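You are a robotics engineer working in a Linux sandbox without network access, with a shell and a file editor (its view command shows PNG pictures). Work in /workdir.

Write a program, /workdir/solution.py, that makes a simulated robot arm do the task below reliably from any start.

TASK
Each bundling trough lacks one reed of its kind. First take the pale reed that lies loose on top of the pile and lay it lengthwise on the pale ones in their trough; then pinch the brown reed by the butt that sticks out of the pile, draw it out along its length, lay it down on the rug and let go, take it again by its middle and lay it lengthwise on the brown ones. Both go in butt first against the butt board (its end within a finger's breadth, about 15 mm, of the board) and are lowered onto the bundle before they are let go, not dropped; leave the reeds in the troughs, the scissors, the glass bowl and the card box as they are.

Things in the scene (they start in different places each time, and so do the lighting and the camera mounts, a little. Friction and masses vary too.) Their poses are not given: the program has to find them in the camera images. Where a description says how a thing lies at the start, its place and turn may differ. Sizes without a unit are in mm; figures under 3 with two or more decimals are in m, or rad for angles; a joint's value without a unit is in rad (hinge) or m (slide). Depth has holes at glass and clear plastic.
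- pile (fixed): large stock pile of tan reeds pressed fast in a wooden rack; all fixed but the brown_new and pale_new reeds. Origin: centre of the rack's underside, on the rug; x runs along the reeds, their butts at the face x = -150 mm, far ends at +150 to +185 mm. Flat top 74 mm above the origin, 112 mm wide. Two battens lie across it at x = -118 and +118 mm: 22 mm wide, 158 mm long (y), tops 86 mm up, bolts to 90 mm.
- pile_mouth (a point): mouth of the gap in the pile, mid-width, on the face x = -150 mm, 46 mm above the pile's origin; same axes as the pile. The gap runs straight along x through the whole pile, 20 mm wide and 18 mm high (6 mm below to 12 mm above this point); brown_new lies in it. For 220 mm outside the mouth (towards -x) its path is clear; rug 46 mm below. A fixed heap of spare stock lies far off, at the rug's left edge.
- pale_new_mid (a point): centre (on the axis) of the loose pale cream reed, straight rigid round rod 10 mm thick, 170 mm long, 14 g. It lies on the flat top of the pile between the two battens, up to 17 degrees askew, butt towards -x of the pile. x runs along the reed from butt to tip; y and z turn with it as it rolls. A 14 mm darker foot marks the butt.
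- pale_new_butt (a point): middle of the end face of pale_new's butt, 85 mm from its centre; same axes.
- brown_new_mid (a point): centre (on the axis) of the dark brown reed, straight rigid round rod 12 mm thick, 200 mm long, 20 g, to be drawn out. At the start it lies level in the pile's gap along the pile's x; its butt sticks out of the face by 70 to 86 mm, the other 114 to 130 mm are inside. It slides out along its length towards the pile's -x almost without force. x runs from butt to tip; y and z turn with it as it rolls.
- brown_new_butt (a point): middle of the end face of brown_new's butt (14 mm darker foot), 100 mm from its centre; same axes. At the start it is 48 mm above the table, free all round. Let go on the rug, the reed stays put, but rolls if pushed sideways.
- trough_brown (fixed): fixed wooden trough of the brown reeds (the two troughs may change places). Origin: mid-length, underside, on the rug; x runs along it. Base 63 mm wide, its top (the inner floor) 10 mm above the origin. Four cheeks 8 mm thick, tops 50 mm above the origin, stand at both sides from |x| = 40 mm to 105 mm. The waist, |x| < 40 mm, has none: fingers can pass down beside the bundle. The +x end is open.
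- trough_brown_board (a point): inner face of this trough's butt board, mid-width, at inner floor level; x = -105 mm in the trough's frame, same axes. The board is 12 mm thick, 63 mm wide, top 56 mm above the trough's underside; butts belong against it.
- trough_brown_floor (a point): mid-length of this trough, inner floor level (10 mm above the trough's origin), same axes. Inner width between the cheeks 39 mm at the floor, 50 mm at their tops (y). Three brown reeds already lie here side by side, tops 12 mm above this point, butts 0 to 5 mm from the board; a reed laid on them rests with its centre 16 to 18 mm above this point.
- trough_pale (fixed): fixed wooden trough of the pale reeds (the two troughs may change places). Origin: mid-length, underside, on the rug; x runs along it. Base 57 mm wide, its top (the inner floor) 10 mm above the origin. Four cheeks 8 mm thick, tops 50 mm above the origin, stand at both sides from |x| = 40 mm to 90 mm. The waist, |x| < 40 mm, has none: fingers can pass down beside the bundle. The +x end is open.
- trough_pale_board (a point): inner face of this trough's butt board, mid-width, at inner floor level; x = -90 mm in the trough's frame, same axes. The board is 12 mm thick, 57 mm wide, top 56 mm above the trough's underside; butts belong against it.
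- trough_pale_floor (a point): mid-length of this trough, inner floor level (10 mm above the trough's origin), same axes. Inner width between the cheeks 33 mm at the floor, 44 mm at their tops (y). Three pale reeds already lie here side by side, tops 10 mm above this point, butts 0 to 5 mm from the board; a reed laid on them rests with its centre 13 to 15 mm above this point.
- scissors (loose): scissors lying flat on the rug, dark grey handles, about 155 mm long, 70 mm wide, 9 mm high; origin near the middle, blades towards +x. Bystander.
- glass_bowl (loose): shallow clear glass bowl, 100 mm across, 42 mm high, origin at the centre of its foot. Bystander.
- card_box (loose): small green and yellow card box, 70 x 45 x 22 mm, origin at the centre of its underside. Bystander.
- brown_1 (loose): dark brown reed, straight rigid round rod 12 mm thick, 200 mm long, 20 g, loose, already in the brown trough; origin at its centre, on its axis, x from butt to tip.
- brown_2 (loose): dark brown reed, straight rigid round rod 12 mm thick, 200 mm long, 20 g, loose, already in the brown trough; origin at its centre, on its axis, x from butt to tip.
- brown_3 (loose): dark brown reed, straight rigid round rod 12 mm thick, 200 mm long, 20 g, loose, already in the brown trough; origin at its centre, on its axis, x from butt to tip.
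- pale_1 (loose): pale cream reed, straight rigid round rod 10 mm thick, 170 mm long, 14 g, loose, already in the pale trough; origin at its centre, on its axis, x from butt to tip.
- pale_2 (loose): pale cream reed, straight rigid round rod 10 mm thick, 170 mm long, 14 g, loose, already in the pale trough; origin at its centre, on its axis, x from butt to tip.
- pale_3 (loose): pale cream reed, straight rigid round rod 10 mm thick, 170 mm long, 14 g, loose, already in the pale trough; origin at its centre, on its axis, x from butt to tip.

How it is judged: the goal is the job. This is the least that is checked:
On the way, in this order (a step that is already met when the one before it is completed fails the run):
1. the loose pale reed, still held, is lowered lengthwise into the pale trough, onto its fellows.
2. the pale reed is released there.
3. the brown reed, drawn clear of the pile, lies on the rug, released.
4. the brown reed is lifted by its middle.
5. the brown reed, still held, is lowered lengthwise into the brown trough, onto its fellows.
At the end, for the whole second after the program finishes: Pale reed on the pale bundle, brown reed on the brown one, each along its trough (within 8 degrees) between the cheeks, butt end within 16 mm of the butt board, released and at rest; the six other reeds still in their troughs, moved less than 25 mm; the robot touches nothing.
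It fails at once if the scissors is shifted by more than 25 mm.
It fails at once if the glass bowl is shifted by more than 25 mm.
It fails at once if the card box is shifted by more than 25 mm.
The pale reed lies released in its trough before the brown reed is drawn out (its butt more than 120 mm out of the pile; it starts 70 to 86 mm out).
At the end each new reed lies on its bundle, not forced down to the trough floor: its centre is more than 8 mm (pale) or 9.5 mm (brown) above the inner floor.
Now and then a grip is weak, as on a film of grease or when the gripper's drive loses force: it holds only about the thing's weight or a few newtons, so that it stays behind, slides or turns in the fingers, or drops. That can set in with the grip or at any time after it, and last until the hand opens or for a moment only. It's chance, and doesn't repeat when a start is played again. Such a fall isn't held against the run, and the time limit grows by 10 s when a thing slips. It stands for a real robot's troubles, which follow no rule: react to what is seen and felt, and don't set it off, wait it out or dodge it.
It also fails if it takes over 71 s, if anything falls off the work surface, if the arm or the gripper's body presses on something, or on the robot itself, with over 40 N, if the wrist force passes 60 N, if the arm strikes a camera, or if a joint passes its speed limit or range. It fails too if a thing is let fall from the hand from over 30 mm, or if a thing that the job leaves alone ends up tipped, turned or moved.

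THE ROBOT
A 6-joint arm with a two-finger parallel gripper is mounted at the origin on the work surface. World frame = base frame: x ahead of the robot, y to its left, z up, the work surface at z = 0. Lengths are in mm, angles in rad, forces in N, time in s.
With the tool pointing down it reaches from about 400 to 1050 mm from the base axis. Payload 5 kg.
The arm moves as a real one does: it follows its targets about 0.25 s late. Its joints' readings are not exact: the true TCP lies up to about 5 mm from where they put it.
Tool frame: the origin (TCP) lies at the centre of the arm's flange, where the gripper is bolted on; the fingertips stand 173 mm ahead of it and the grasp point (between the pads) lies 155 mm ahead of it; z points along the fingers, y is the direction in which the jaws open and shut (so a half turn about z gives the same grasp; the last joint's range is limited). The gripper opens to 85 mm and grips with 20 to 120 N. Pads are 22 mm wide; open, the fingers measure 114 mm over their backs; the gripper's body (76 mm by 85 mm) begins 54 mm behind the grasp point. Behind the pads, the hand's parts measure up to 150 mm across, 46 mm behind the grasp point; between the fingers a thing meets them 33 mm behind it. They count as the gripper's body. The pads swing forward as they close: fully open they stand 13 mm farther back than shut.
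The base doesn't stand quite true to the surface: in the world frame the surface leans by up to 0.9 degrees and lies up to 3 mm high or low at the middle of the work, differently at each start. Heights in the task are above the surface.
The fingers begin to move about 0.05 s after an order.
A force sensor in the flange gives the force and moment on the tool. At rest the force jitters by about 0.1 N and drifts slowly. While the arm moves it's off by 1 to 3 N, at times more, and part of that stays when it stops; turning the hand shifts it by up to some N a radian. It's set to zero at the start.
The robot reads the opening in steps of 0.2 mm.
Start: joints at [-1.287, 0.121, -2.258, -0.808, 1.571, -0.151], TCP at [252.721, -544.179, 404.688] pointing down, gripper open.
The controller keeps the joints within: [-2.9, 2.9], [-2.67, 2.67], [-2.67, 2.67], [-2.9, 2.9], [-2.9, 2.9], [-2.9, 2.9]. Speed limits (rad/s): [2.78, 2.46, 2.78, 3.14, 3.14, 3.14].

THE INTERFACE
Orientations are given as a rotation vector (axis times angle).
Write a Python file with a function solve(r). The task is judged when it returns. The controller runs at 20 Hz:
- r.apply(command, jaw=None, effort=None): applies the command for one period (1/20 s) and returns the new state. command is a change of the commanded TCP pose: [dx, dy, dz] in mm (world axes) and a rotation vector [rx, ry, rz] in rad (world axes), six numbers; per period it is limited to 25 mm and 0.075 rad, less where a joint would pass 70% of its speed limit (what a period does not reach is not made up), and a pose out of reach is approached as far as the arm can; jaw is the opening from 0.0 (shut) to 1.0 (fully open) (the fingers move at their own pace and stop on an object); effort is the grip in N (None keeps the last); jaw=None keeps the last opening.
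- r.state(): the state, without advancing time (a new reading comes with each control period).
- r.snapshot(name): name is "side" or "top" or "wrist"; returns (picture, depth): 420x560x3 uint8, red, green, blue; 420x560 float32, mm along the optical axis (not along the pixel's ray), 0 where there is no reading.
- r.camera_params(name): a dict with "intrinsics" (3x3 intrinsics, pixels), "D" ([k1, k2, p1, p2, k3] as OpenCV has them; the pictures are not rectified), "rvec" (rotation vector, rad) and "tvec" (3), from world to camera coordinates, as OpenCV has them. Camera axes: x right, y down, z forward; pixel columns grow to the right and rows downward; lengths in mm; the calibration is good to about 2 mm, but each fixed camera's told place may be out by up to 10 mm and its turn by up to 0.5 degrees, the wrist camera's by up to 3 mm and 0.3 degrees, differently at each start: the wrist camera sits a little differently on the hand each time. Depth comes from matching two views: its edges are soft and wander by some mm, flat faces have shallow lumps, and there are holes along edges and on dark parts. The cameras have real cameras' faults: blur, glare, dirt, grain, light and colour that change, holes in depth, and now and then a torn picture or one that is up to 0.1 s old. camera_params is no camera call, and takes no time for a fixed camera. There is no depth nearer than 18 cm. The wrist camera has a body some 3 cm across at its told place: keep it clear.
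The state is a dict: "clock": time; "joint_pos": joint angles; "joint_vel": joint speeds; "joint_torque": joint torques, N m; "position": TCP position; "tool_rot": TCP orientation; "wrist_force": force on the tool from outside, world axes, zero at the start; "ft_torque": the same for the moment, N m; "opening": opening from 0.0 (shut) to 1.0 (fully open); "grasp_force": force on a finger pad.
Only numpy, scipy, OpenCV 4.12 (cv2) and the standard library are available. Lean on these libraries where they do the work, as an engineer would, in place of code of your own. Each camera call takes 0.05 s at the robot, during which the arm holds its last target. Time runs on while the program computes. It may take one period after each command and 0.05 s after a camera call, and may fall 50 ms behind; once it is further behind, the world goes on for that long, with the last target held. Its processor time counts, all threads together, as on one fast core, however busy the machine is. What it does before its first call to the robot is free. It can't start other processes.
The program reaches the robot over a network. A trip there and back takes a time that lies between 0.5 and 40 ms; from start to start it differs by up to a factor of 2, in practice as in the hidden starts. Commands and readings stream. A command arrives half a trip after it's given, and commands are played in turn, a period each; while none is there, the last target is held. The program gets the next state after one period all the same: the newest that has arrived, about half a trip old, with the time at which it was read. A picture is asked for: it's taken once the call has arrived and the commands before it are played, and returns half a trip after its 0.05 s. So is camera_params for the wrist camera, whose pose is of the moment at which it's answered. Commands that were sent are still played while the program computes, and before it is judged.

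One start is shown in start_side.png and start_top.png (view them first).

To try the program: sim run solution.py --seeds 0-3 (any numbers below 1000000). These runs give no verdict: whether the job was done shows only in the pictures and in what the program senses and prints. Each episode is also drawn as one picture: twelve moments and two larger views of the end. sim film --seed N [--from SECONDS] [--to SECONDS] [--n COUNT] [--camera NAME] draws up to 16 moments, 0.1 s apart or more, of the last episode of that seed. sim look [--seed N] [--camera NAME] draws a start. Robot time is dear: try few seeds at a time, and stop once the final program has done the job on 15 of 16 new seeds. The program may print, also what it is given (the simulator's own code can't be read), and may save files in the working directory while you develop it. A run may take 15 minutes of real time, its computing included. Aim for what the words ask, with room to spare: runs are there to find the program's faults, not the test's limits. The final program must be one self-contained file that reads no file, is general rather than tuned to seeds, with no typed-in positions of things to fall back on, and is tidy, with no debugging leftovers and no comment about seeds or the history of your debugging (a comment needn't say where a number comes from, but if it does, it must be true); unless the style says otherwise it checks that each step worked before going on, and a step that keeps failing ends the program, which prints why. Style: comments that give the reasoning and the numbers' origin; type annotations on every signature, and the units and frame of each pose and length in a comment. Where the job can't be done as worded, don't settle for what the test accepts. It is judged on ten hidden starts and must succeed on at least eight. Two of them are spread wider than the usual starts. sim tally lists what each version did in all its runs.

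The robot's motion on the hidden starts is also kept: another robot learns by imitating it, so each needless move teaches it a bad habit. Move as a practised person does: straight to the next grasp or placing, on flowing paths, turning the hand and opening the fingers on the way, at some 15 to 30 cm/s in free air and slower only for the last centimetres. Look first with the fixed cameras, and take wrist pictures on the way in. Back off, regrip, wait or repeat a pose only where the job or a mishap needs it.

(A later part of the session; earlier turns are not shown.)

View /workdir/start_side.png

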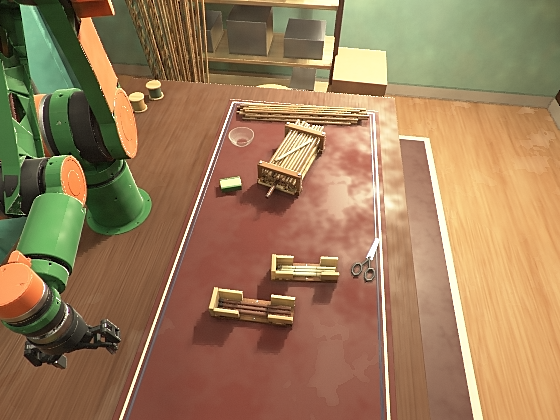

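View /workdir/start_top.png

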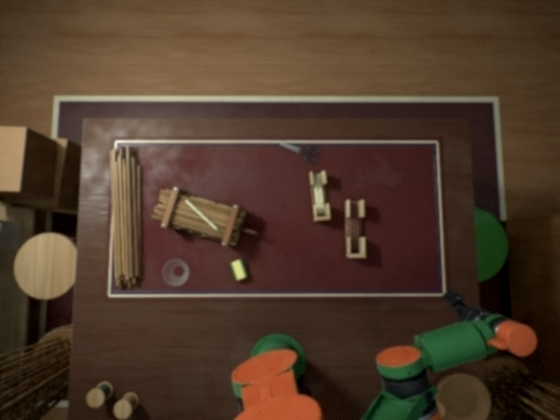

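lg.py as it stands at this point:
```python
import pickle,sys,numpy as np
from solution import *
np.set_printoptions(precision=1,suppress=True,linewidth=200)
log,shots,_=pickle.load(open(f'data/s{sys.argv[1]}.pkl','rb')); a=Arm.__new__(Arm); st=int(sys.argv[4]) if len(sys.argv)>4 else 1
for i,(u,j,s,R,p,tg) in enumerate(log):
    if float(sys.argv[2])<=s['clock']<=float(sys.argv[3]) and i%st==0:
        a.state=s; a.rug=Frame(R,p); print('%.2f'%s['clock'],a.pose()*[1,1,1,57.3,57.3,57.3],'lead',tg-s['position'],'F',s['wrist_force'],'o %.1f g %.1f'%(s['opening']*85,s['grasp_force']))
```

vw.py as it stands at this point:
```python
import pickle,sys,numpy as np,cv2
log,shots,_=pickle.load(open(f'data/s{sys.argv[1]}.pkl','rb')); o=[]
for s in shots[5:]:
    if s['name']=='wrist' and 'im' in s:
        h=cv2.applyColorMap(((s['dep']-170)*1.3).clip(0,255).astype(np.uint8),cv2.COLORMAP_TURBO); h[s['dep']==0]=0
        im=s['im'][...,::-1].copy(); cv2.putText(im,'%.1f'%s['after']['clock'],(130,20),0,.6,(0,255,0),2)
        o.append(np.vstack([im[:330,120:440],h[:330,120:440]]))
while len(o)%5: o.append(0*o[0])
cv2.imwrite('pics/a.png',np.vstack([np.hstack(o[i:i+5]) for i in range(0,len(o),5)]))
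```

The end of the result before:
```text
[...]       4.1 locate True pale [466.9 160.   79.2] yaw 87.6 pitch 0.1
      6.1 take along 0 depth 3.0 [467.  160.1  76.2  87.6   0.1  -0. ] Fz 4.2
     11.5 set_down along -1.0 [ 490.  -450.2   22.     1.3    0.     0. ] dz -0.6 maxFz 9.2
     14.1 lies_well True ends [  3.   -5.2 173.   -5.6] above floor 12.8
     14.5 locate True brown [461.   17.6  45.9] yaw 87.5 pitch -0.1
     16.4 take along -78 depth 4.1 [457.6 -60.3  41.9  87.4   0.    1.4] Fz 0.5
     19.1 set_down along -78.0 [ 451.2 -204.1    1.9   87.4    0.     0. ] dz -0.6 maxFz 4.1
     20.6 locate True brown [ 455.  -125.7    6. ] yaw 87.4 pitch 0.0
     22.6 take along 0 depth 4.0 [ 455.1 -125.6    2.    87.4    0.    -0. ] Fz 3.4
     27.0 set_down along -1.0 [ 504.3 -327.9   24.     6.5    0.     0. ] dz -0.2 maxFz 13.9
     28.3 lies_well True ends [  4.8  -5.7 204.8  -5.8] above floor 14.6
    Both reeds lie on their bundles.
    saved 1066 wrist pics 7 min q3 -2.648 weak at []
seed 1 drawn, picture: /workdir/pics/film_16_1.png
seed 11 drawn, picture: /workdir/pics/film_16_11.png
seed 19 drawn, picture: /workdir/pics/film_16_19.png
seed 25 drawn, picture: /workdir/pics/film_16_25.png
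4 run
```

```bash
cd /workdir; python3 lg.py 6606 6.2 7.4; echo; python3 lg.py 7217 20.0 21.4; echo; python3 lg.py 21691 16.2 19 2; python3 - <<'E'
import pickle,numpy as np
for k in(21691,1066,7217):
  log=pickle.load(open(f'data/s{k}.pkl','rb'))[0]
  print(k,[(round(l[2]['clock'],1),round(l[2]['joint_pos'][2],3)) for l in log[::2] if l[2]['joint_pos'][2]<-2.64])
from scipy.spatial.transform import Rotation
from scipy.optimize import least_squares
S=[l[2] for k in(21691,1066,7217) for l in pickle.load(open(f'data/s{k}.pkl','rb'))[0]]
q=np.array([s['joint_pos'] for s in S]); p=np.array([s['position'] for s in S]); Z=Rotation.from_rotvec([s['tool_rot'] for s in S]).as_matrix()[:,:,2]
rad=lambda p:p[:,0]*np.cos(q[:,0])+p[:,1]*np.sin(q[:,0])
a=q[:,1];b=a-q[:,2];c=b+q[:,3]
A=np.c_[np.sin(a),np.sin(b),np.sin(c),np.cos(c),rad(Z),np.ones(len(a))]; print(np.linalg.lstsq(A,rad(p),rcond=None)[:2])
A=np.c_[np.cos(a),np.cos(b),np.cos(c),np.ones(len(a))]; print(np.linalg.lstsq(A,p[:,2],rcond=None)[:2], np.ptp(q[:,4]))
E
python3 vw.py 7217
```

View /workdir/pics/a.png

View /workdir/pics/film_16_1.png

```text
6.21 [520.6 169.4  76.5  77.2  -0.   -0. ] lead [-0.  -0.  -0.6] F [-3.6 10.2  0.4] o 26.0 g 0.0
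6.26 [520.5 169.4  76.3  77.2  -0.   -0. ] lead [ 0.  -0.  -0.5] F [-3.7 10.5  0.1] o 21.2 g 0.0
6.31 [520.5 169.4  76.3  77.2  -0.   -0. ] lead [ 0.  -0.  -0.4] F [-3.6 10.2  0.3] o 14.0 g 0.0
6.36 [520.6 169.4  76.3  77.2  -0.   -0. ] lead [-0.  -0.  -0.4] F [-4.2 10.2  3.6] o 8.9 g 21.1
6.41 [520.6 169.4  76.3  77.2  -0.   -0. ] lead [-0.  -0.  -0.3] F [-4.3 10.1  1.2] o 8.9 g 20.8
6.46 [520.7 169.4  76.3  77.2  -0.   -0. ] lead [-0.1 -0.   0.4] F [-4.5 10.3  1.5] o 8.9 g 20.8
6.51 [520.7 169.4  76.3  77.2  -0.   -0. ] lead [-0.  -0.   2.1] F [-3.9 10.2  1.6] o 8.9 g 20.8
6.56 [520.7 169.4  76.3  77.2  -0.   -0. ] lead [0.  0.  5.3] F [-3.5 10.2  0.4] o 8.9 g 20.8
6.61 [520.5 169.4  76.2  77.2  -0.   -0. ] lead [ 0.1  0.  10.2] F [-3.6 10.3  0. ] o 9.3 g 10.3
6.66 [520.1 169.3  76.3  77.2  -0.1   0.1] lead [ 0.2 -0.3 16.2] F [-3.6 10.3 -0.2] o 9.9 g 1.3
6.71 [519.8 169.3  77.2  77.2  -0.1   0.2] lead [ 0.3 -1.7 21.8] F [-4.   9.9  0.1] o 9.9 g 0.3
6.76 [519.9 169.2  79.4  77.2  -0.1   0.3] lead [ 0.1 -5.  25.7] F [-3.   9.7 -0.5] o 9.9 g 0.2
6.81 [520.2 169.   83.2  77.2  -0.1   0.3] lead [ -0.2 -10.6  26.7] F [-2.5 11.1 -1.4] o 9.1 g 0.0
6.86 [520.6 168.3  88.5  77.   -0.1   0.2] lead [ -0.4 -18.6  24.8] F [-2.2 11.2 -1. ] o 3.1 g 0.0
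6.91 [521.2 166.7  94.6  76.7  -0.    0.1] lead [ -0.7 -23.9  21.4] F [-3.6 10.6 -1.1] o 0.0 g 0.0
6.96 [522.  163.8 101.   76.1   0.   -0.1] lead [ -1.  -26.1  17. ] F [-3.5 11.4  0.1] o 0.0 g 0.0
7.01 [522.7 159.6 107.   75.4   0.1  -0.3] lead [ -1.2 -25.3  12.4] F [-3.5 10.3 -0.2] o 0.0 g 0.0
7.06 [523.2 154.5 112.   74.5   0.1  -0.4] lead [ -1.4 -22.    8. ] F [-2.5  9.9  0. ] o 0.0 g 0.0
7.11 [523.4 149.2 115.8  73.6   0.2  -0.5] lead [ -1.4 -16.6   4.2] F [-3.1 11.4  0.7] o 0.0 g 0.0
7.16 [523.1 144.2 118.2  72.8   0.2  -0.5] lead [ -1.2 -11.7   1.8] F [-3.2 11.1 -0.3] o 4.7 g 0.0
7.21 [522.6 140.2 119.4  72.2   0.1  -0.4] lead [-0.9 -7.8  0.5] F [-3.1  9.5  0.2] o 11.9 g 0.0
7.26 [521.9 137.4 119.6  71.7   0.1  -0.3] lead [-0.7 -5.   0.3] F [-2.6  9.7 -0. ] o 19.4 g 0.0
7.31 [521.3 135.6 119.3  71.4   0.   -0.1] lead [-0.5 -3.   0.8] F [-2.9 10.   0.7] o 25.5 g 0.0
7.36 [520.8 134.5 118.7  71.2  -0.   -0. ] lead [-0.3 -1.3  2.4] F [-2.9  9.7  0.5] o 26.0 g 0.0

20.04 [ 420.7 -145.7   39.8   81.8   -0.1    6. ] lead [  7.8 -17.8 -15.7] F [1.9 0.9 1.2] o 10.7 g 21.9
20.09 [ 425.3 -150.2   37.2   81.8   -0.1    5. ] lead [  7.1 -15.2 -17.7] F [1.  0.5 1.9] o 10.7 g 21.9
20.14 [ 429.7 -154.2   33.9   81.8   -0.     4.1] lead [  6.  -12.3 -18.8] F [ 0.2 -0.1  1.7] o 10.7 g 21.9
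20.19 [ 433.6 -157.6   30.    81.8   -0.     3.3] lead [  4.8  -9.5 -18.6] F [0.6 1.1 1. ] o 10.7 g 21.9
20.24 [ 436.8 -160.4   25.6   81.8    0.     2.6] lead [  3.8  -6.9 -17. ] F [ 0.7 -0.2  1.2] o 10.7 g 21.9
20.29 [ 439.2 -162.5   21.    81.8    0.1    2. ] lead [  3.   -4.9 -14.4] F [ 0.6 -0.4  0.5] o 10.7 g 21.9
20.34 [ 440.9 -164.    16.5   81.8    0.1    1.6] lead [  2.6  -3.5 -11.3] F [-0.4  0.8  0.3] o 10.7 g 21.9
20.39 [ 442.  -165.    12.4   81.8    0.1    1.4] lead [ 2.4 -2.5 -8.3] F [ 0.7 -0.1  1.5] o 10.7 g 21.9
20.44 [ 442.8 -165.6    9.1   81.8    0.2    1.2] lead [ 2.3 -1.9 -5.7] F [0.3 1.1 1. ] o 10.7 g 21.9
20.49 [ 443.4 -166.1    6.6   81.8    0.2    1. ] lead [ 2.2 -1.5 -3.8] F [0.9 1.3 0.8] o 10.7 g 21.9
20.54 [ 444.3 -166.4    5.    81.8    0.2    0.8] lead [ 2.  -1.2 -2.6] F [ 0.8  0.5 -0. ] o 10.7 g 21.9
20.59 [ 445.3 -166.9    4.4   81.8    0.1    0.6] lead [ 1.5 -0.9 -2.3] F [0.2 0.7 0.4] o 10.7 g 21.9
20.64 [ 446.5 -167.4    4.4   81.9    0.1    0.4] lead [ 1.  -0.6 -2.6] F [0.5 0.4 0.7] o 10.7 g 21.9
20.69 [ 447.6 -168.     4.7   81.9    0.     0.2] lead [ 0.5 -0.4 -3.1] F [0.4 0.3 1.2] o 10.7 g 21.9
20.74 [ 448.5 -168.4    5.    81.9   -0.     0. ] lead [ 0.  -0.1 -3.6] F [-0.1  0.1  0.9] o 10.7 g 21.9
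20.79 [ 449.  -168.7    5.    81.9   -0.1   -0.1] lead [-0.3  0.  -3.8] F [0.2 0.3 0.6] o 10.7 g 21.9
20.84 [ 449.3 -168.8    4.7   81.9   -0.1   -0.1] lead [-0.4  0.1 -3.7] F [0.8 0.1 0.7] o 10.7 g 21.9
20.89 [ 449.3 -168.8    4.2   81.9   -0.1   -0.1] lead [-0.4  0.1 -3.4] F [0.1 0.2 0.4] o 10.7 g 21.9
20.94 [ 449.2 -168.7    3.5   81.9   -0.    -0.1] lead [-0.3  0.  -2.8] F [0.3 0.3 0.5] o 10.7 g 21.9
20.99 [ 449.  -168.5    2.8   81.9   -0.    -0.1] lead [-0.2 -0.  -2.1] F [0.5 0.8 0.9] o 10.7 g 21.9
21.04 [ 448.9 -168.5    2.3   81.9   -0.    -0.1] lead [-0.1 -0.  -1.6] F [ 1.1  0.8 13.1] o 10.7 g 28.2
21.09 [ 449.1 -168.6    2.2   81.9   -0.    -0.1] lead [-0.1  0.   0.5] F [-5.5  4.9 21.9] o 10.7 g 31.5
21.14 [ 449.1 -168.6    2.1   81.9   -0.    -0.1] lead [-0.1  0.   0.6] F [-6.4  5.8 27.6] o 10.7 g 33.4
21.19 [ 449.1 -168.6    2.1   81.9   -0.    -0.1] lead [-0.1  0.   0.6] F [-0.2  0.7 14.5] o 14.2 g 6.6
21.24 [ 449.  -168.6    2.1   81.9   -0.    -0.1] lead [-0.1  0.   0.7] F [-3.9  1.4  7.4] o 21.4 g 2.9
21.29 [ 448.9 -168.5    2.    81.9    0.    -0. ] lead [-0.1  0.1  0.9] F [-0.3  0.5  1.7] o 27.6 g 0.3
21.34 [ 449.  -168.6    2.2   81.9    0.    -0. ] lead [-0.2  0.1  1.4] F [0.5 0.7 1.1] o 28.0 g 0.0
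21.39 [ 449.1 -168.7    2.5   81.9    0.    -0.1] lead [-0.3  0.2  2.8] F [0.7 0.6 0.9] o 28.0 g 0.0

16.24 [487.1  28.   41.9  51.9   0.   -0. ] lead [-0.1 -0.  -0.3] F [-2.1 -0.4 -0.7] o 10.7 g 21.7
16.34 [487.1  28.   41.9  51.9   0.   -0. ] lead [-0.5 -0.5  0.8] F [-1.8 -0.5 -0.3] o 10.7 g 21.7
16.44 [486.9  27.9  41.7  51.9  -0.    0. ] lead [-2.1 -2.6  4. ] F [-1.7 -0.4 -0.2] o 10.7 g 21.7
16.54 [485.9  26.3  41.7  51.9  -0.4   0.1] lead [-5.8 -6.6  7.9] F [-0.9  0.1  0.1] o 10.7 g 21.8
16.64 [483.   22.4  44.   51.9  -1.2   0.1] lead [-10.1 -12.1   8.5] F [-1.2 -0.1 -1.3] o 10.7 g 21.8
16.74 [478.4  16.2  48.7  51.9  -2.1  -0. ] lead [-12.8 -17.7   5.5] F [-1.1 -0.3 -1.3] o 10.7 g 21.7
16.84 [472.6   7.9  53.4  51.9  -2.8  -0.1] lead [-13.4 -22.8   2.2] F [-2.  -0.5 -1.4] o 10.7 g 21.7
16.94 [464.8  -1.3  55.1  51.9  -3.5   0.4] lead [-11.9 -27.2   1.5] F [-1.7 -0.4 -1.1] o 10.7 g 21.7
17.04 [455.7 -11.2  54.7  51.9  -4.1   1.5] lead [-10.  -30.4   2.7] F [-2.  -0.9 -1.1] o 10.7 g 21.8
17.14 [447.  -21.5  55.   51.9  -4.5   2.9] lead [ -9.1 -32.    3. ] F [-0.8 -0.6 -0.4] o 10.7 g 21.8
17.24 [439.4 -31.7  56.6  51.9  -4.6   4.5] lead [ -9.3 -32.4   2.1] F [-1.4 -0.1 -0.9] o 10.7 g 21.7
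17.34 [432.1 -42.2  58.6  51.8  -4.6   6.2] lead [-10.1 -32.2   0.7] F [-1.6 -0.7 -2.1] o 10.7 g 21.7
17.44 [424.5 -52.5  60.3  51.8  -4.6   7.8] lead [-11.1 -31.6   0.8] F [-1.4 -0.2 -0.7] o 10.7 g 21.7
17.54 [416.6 -62.5  61.6  51.8  -4.5   9.5] lead [-12.3 -31.2   4.4] F [-1.8 -1.5 -1. ] o 10.7 g 21.7
17.64 [409.5 -71.7  63.7  51.8  -4.1  10.9] lead [-13.3 -34.1   9.1] F [-0.7  0.  -2. ] o 10.7 g 21.7
17.74 [404.5 -81.2  67.9  51.3  -3.2  11.7] lead [-13.1 -41.7   9.7] F [-1.9  0.2 -1.5] o 10.7 g 21.7
17.84 [403.  -93.9  73.8  49.8  -2.   11.5] lead [-11.7 -49.9   5.3] F [-1.8  0.8 -1.6] o 10.7 g 21.7
17.94 [ 404.  -111.8   78.6   47.1   -1.    10.4] lead [ -9.9 -54.7   0.6] F [-2.2 -0.4 -0.1] o 10.7 g 21.7
18.04 [ 405.4 -134.    80.6   43.3   -0.5    8.9] lead [ -7.4 -56.3  -1.5] F [-0.2  0.6 -1.5] o 10.7 g 21.7
18.14 [ 406.6 -158.    79.6   38.9   -0.3    7.3] lead [ -4.3 -55.5  -1.6] F [-1.1  0.1 -1.6] o 10.7 g 21.7
18.24 [ 409.  -183.7   78.4   34.2   -0.2    5.5] lead [ -2.1 -48.3  -5.5] F [-2.1 -0.4 -0.8] o 10.7 g 21.7
18.34 [ 411.8 -208.9   77.    29.8   -0.2    3.6] lead [ -0.6 -34.3 -15.3] F [-2.2  0.2 -0.5] o 10.7 g 21.7
18.44 [ 414.4 -229.6   73.4   26.3   -0.1    2. ] lead [ -0.  -18.8 -26.9] F [-0.5 -0.2 -0.6] o 10.7 g 21.7
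18.54 [ 416.  -242.9   65.6   24.1   -0.     0.9] lead [  0.2  -8.2 -34.6] F [-2.1 -1.1 -0.1] o 10.7 g 21.7
18.64 [ 416.5 -249.5   53.4   22.9    0.     0.4] lead [  0.4  -2.9 -35.3] F [-0.8 -0.2 -0.2] o 10.7 g 21.7
18.74 [ 416.1 -251.9   38.7   22.4   -0.1    0.4] lead [  0.7  -0.9 -28.8] F [-1.7  0.   0.1] o 10.7 g 21.7
18.84 [ 415.3 -252.3   24.7   22.1   -0.2    0.5] lead [  1.   -0.3 -18.8] F [-0.9  0.  -0. ] o 10.7 g 21.7
18.94 [ 414.6 -252.3   14.2   22.    -0.2    0.5] lead [  1.4  -0.3 -10.4] F [-2.1  0.6 -0.7] o 10.7 g 21.7
21691 [(17.1, np.float64(-2.643)), (17.2, np.float64(-2.65)), (17.3, np.float64(-2.654)), (17.4, np.float64(-2.656)), (17.5, np.float64(-2.657)), (17.6, np.float64(-2.658)), (17.7, np.float64(-2.662)), (17.8, np.float64(-2.667)), (17.9, np.float64(-2.67)), (18.0, np.float64(-2.669)), (18.1, np.float64(-2.663)), (18.2, np.float64(-2.65))]
1066 [(7.3, np.float64(-2.642)), (7.4, np.float64(-2.642)), (14.8, np.float64(-2.641)), (14.9, np.float64(-2.643)), (15.0, np.float64(-2.647)), (15.1, np.float64(-2.648)), (15.2, np.float64(-2.648)), (15.3, np.float64(-2.645))]
7217 []
(array([ 4.15630000e+02,  4.13270000e+02,  2.57540000e+02, -1.39151357e-10,
        5.81400000e+01,  3.06954462e-12]), array([2.17336956e-23]))
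(array([415.68372047, 413.21488249, 252.12060115, 290.8501564 ]), array([7.79635478])) 0.10873478475314724
```

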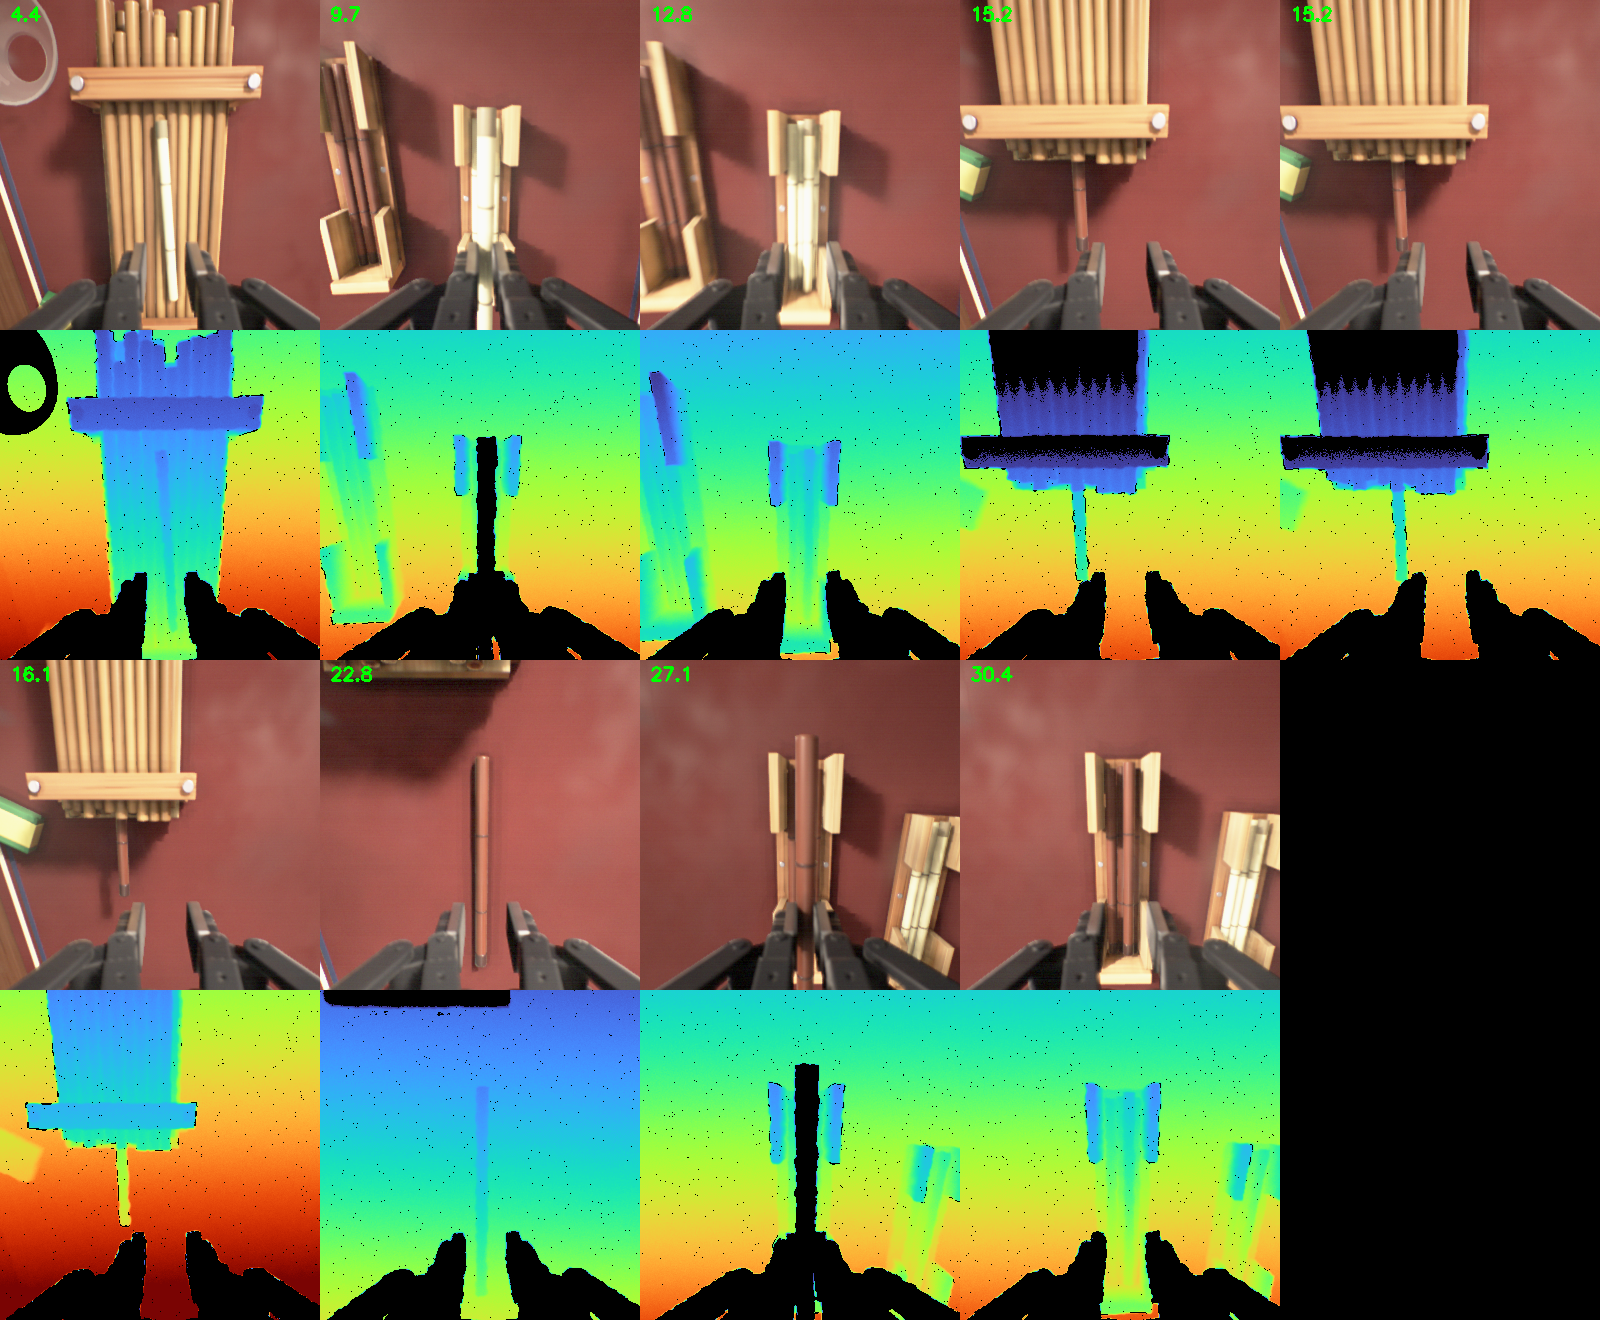

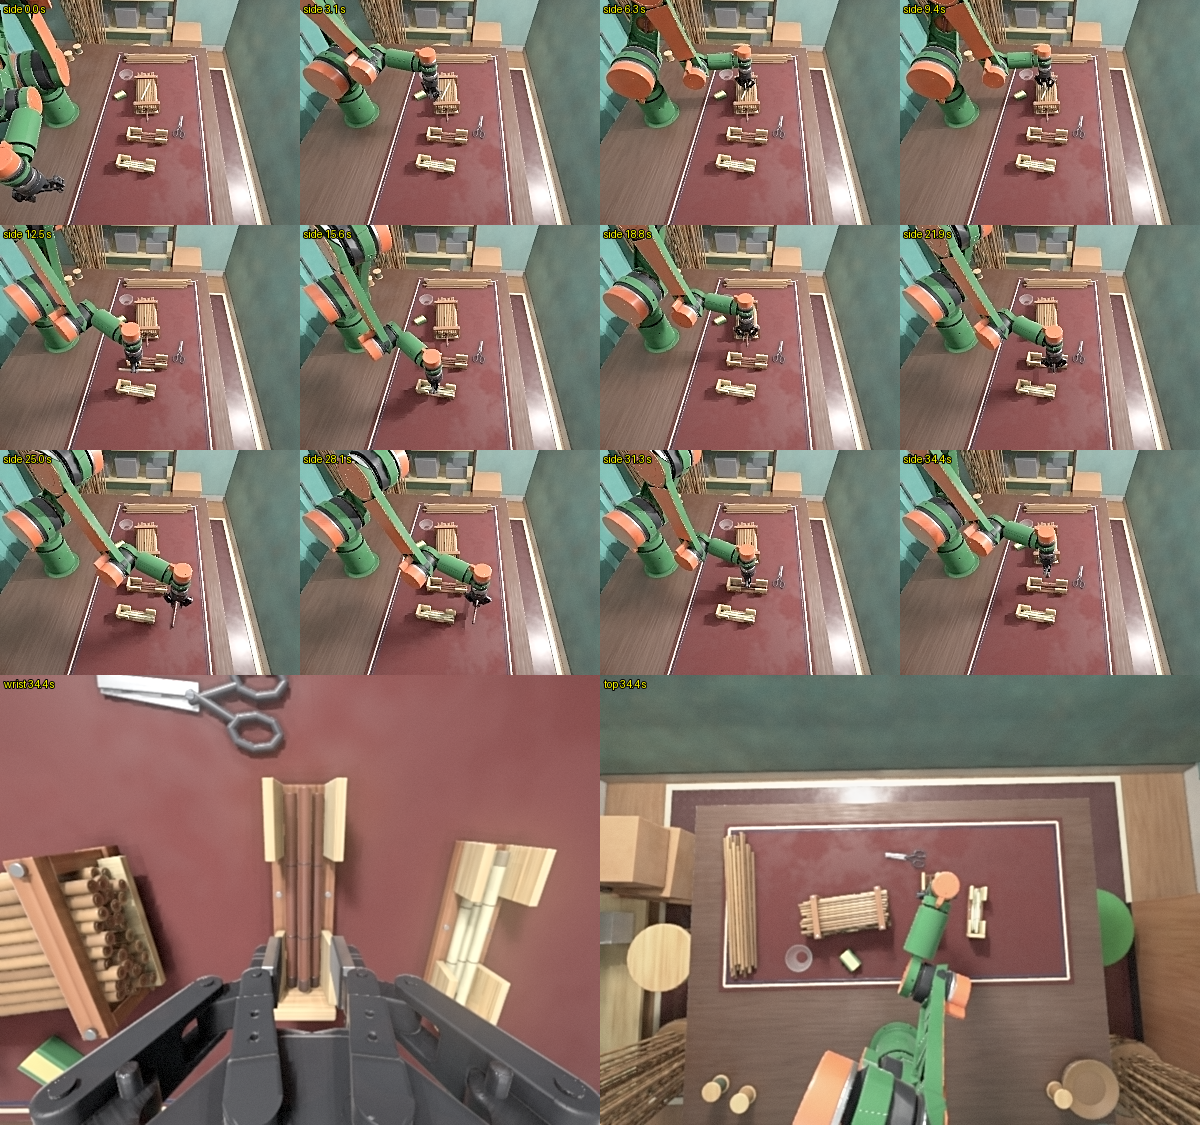

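```bash
cd /workdir; cat > arx.py <<'E'
import pickle,glob,numpy as np
np.set_printoptions(precision=1,suppress=True,linewidth=220)
X=[];Y=[];N=36
for f in glob.glob('data/s*.pkl'):
    log=pickle.load(open(f,'rb'))[0]; t=np.array([l[2]['clock'] for l in log]); c=np.array([l[5][2] for l in log]); z=np.array([l[2]['position'][2] for l in log]); P=np.array([l[2]['position'][:2] for l in log])
    for i in range(N+1,len(t)):
        ts=t[i]-.05*np.arange(N+1); idx=np.searchsorted(t,ts+1e-3)-1
        if np.linalg.norm(P[i]-P[idx[-1]])<40: X.append(-np.diff(c[idx])); Y.append(c[i]-z[i])
X=np.array(X);Y=np.array(Y); D=np.diff(np.eye(N),2,axis=0)*8
h=np.linalg.lstsq(np.vstack([X,D]),np.r_[Y,np.zeros(N-2)],rcond=None)[0]; print((1-h).round(2).tolist(),np.std(X@h-Y))
def run(legs,win,z0=108):
    zs=np.r_[z0,[l[0] for l in legs]]; T=np.r_[0,np.cumsum(-np.diff(zs)/[l[1] for l in legs])]
    c=np.convolve(np.interp(np.arange(1-len(win),T[-1]/.05+len(win)+15)*.05,T,zs),win/win.sum(),'valid'); d=np.diff(np.r_[z0,c]); z=c-np.convolve(d,h)[:len(c)]
    v=-np.gradient(z)/.05; print(legs,len(win),'t',[round(np.argmax(z<q)*.05,2) for q in(.8,0,-1)],'v@',np.array([v[np.argmax(z<q)] for q in(4,3,2,1,0,-1)]),'min',z.min().round(1))
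H=lambda n:np.hanning(n+2)[1:-1]
for w in(H(9),H(12),np.convolve(np.ones(9),np.ones(3)),np.convolve(np.ones(11),np.ones(3))):
    run([(9,160),(1.2,30),(-3,5)],w); run([(22,160),(7,70),(2,25),(-3,6)],w); run([(14,160),(2,45),(-3,6)],w); run([(2,160),(-3,6)],w); run([(9,160),(0,30)],w); run([(14,160),(0,45)],w);run([(20,160),(0,70)],w); print()
E
python3 arx.py
```

```text
[-0.02, -0.07, -0.01, 0.15, 0.38, 0.62, 0.86, 1.06, 1.14, 1.14, 1.08, 1.0, 0.95, 0.94, 0.96, 0.99, 1.0, 0.98, 0.96, 0.95, 0.96, 0.99, 0.98, 0.94, 0.95, 1.03, 1.06, 1.06, 1.03, 0.99, 0.93, 0.94, 1.03, 1.09, 1.03, 0.85] 0.8255765245736093
[(9, 160), (1.2, 30), (-3, 5)] 9 t [np.float64(1.7), np.float64(1.8), np.float64(1.9)] v@ [ 8.6  7.9 10.4  7.7  8.9  9.1] min -2.9
[(22, 160), (7, 70), (2, 25), (-3, 6)] 9 t [np.float64(1.8), np.float64(1.9), np.float64(2.0)] v@ [11.7 11.5  9.3  8.8  9.1  5.3] min -2.9
[(14, 160), (2, 45), (-3, 6)] 9 t [np.float64(1.75), np.float64(1.8), np.float64(1.9)] v@ [ 9.3  9.8  9.8  8.9 10.   9.6] min -2.8
[(2, 160), (-3, 6)] 9 t [np.float64(1.65), np.float64(1.7), np.float64(1.8)] v@ [29.2 29.2  9.4 12.5  9.3  9.1] min -2.7
[(9, 160), (0, 30)] 9 t [np.float64(1.9), np.float64(0.0), np.float64(0.0)] v@ [10.6  6.3  6.1  4.4 -0.1 -0.1] min 0.3
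[(14, 160), (0, 45)] 9 t [np.float64(1.9), np.float64(0.0), np.float64(0.0)] v@ [14.2 10.7  4.5  4.4 -0.1 -0.1] min 0.4
[(20, 160), (0, 70)] 9 t [np.float64(1.9), np.float64(0.0), np.float64(0.0)] v@ [22.1 13.1  2.9  4.1 -0.1 -0.1] min 0.5

[(9, 160), (1.2, 30), (-3, 5)] 12 t [np.float64(1.8), np.float64(1.85), np.float64(2.0)] v@ [11.4  8.1  9.   9.   8.6  7.4] min -2.9
[(22, 160), (7, 70), (2, 25), (-3, 6)] 12 t [np.float64(1.85), np.float64(1.95), np.float64(2.1)] v@ [12.3 10.4  9.7  9.2  8.2  5.6] min -2.9
[(14, 160), (2, 45), (-3, 6)] 12 t [np.float64(1.8), np.float64(1.9), np.float64(2.0)] v@ [10.4  9.5  9.5  9.7  9.4  7.8] min -2.9
[(2, 160), (-3, 6)] 12 t [np.float64(1.7), np.float64(1.8), np.float64(1.9)] v@ [26.7 12.   4.7 10.8 10.2  8.4] min -2.7
[(9, 160), (0, 30)] 12 t [np.float64(1.95), np.float64(0.0), np.float64(0.0)] v@ [12.5  6.9  4.7  3.3 -0.  -0. ] min 0.4
[(14, 160), (0, 45)] 12 t [np.float64(1.95), np.float64(0.0), np.float64(0.0)] v@ [13.7 10.2  5.6  3.3 -0.  -0. ] min 0.5
[(20, 160), (0, 70)] 12 t [np.float64(1.95), np.float64(0.0), np.float64(0.0)] v@ [19.8 12.6  4.4  3.4 -0.  -0. ] min 0.6

[(9, 160), (1.2, 30), (-3, 5)] 11 t [np.float64(1.75), np.float64(1.85), np.float64(1.95)] v@ [12.6  7.7  8.3 10.2  8.1  6.7] min -2.9
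[(22, 160), (7, 70), (2, 25), (-3, 6)] 11 t [np.float64(1.85), np.float64(1.95), np.float64(2.1)] v@ [11.6  9.8 10.3 10.2  6.6  6.4] min -2.9
[(14, 160), (2, 45), (-3, 6)] 11 t [np.float64(1.8), np.float64(1.85), np.float64(2.0)] v@ [12.5  9.3  8.9 10.6  9.1  6.4] min -2.9
[(2, 160), (-3, 6)] 11 t [np.float64(1.7), np.float64(1.75), np.float64(1.85)] v@ [26.5 14.8  3.7 11.3 12.2  8.3] min -2.7
[(9, 160), (0, 30)] 11 t [np.float64(1.95), np.float64(0.0), np.float64(0.0)] v@ [12.8  8.6  4.3  2.7 -0.1 -0.1] min 0.5
[(14, 160), (0, 45)] 11 t [np.float64(1.95), np.float64(0.0), np.float64(0.0)] v@ [17.2  9.4  4.7  2.6 -0.1 -0.1] min 0.5
[(20, 160), (0, 70)] 11 t [np.float64(1.95), np.float64(0.0), np.float64(0.0)] v@ [18.2 12.6  4.8  3.1 -0.1 -0.1] min 0.6

[(9, 160), (1.2, 30), (-3, 5)] 13 t [np.float64(1.8), np.float64(1.9), np.float64(2.05)] v@ [17.9  8.5  7.1  9.6  8.3  5.1] min -2.9
[(22, 160), (7, 70), (2, 25), (-3, 6)] 13 t [np.float64(1.9), np.float64(2.0), np.float64(2.15)] v@ [12.1 10.7 10.6  9.5  6.7  6.3] min -2.9
[(14, 160), (2, 45), (-3, 6)] 13 t [np.float64(1.85), np.float64(1.9), np.float64(2.05)] v@ [14.9  9.7  9.4 10.   8.8  5.7] min -2.9
[(2, 160), (-3, 6)] 13 t [np.float64(1.75), np.float64(1.8), np.float64(1.9)] v@ [25.  15.5  8.4  7.1 10.7  8.8] min -2.7
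[(9, 160), (0, 30)] 13 t [np.float64(2.0), np.float64(0.0), np.float64(0.0)] v@ [17.5 11.   4.8  3.  -0.1 -0.1] min 0.5
[(14, 160), (0, 45)] 13 t [np.float64(2.0), np.float64(0.0), np.float64(0.0)] v@ [14.4 10.3  5.3  2.4 -0.1 -0.1] min 0.5
[(20, 160), (0, 70)] 13 t [np.float64(2.05), np.float64(0.0), np.float64(0.0)] v@ [15.8 10.8  4.2  1.9 -0.1 -0.1] min 0.5
```

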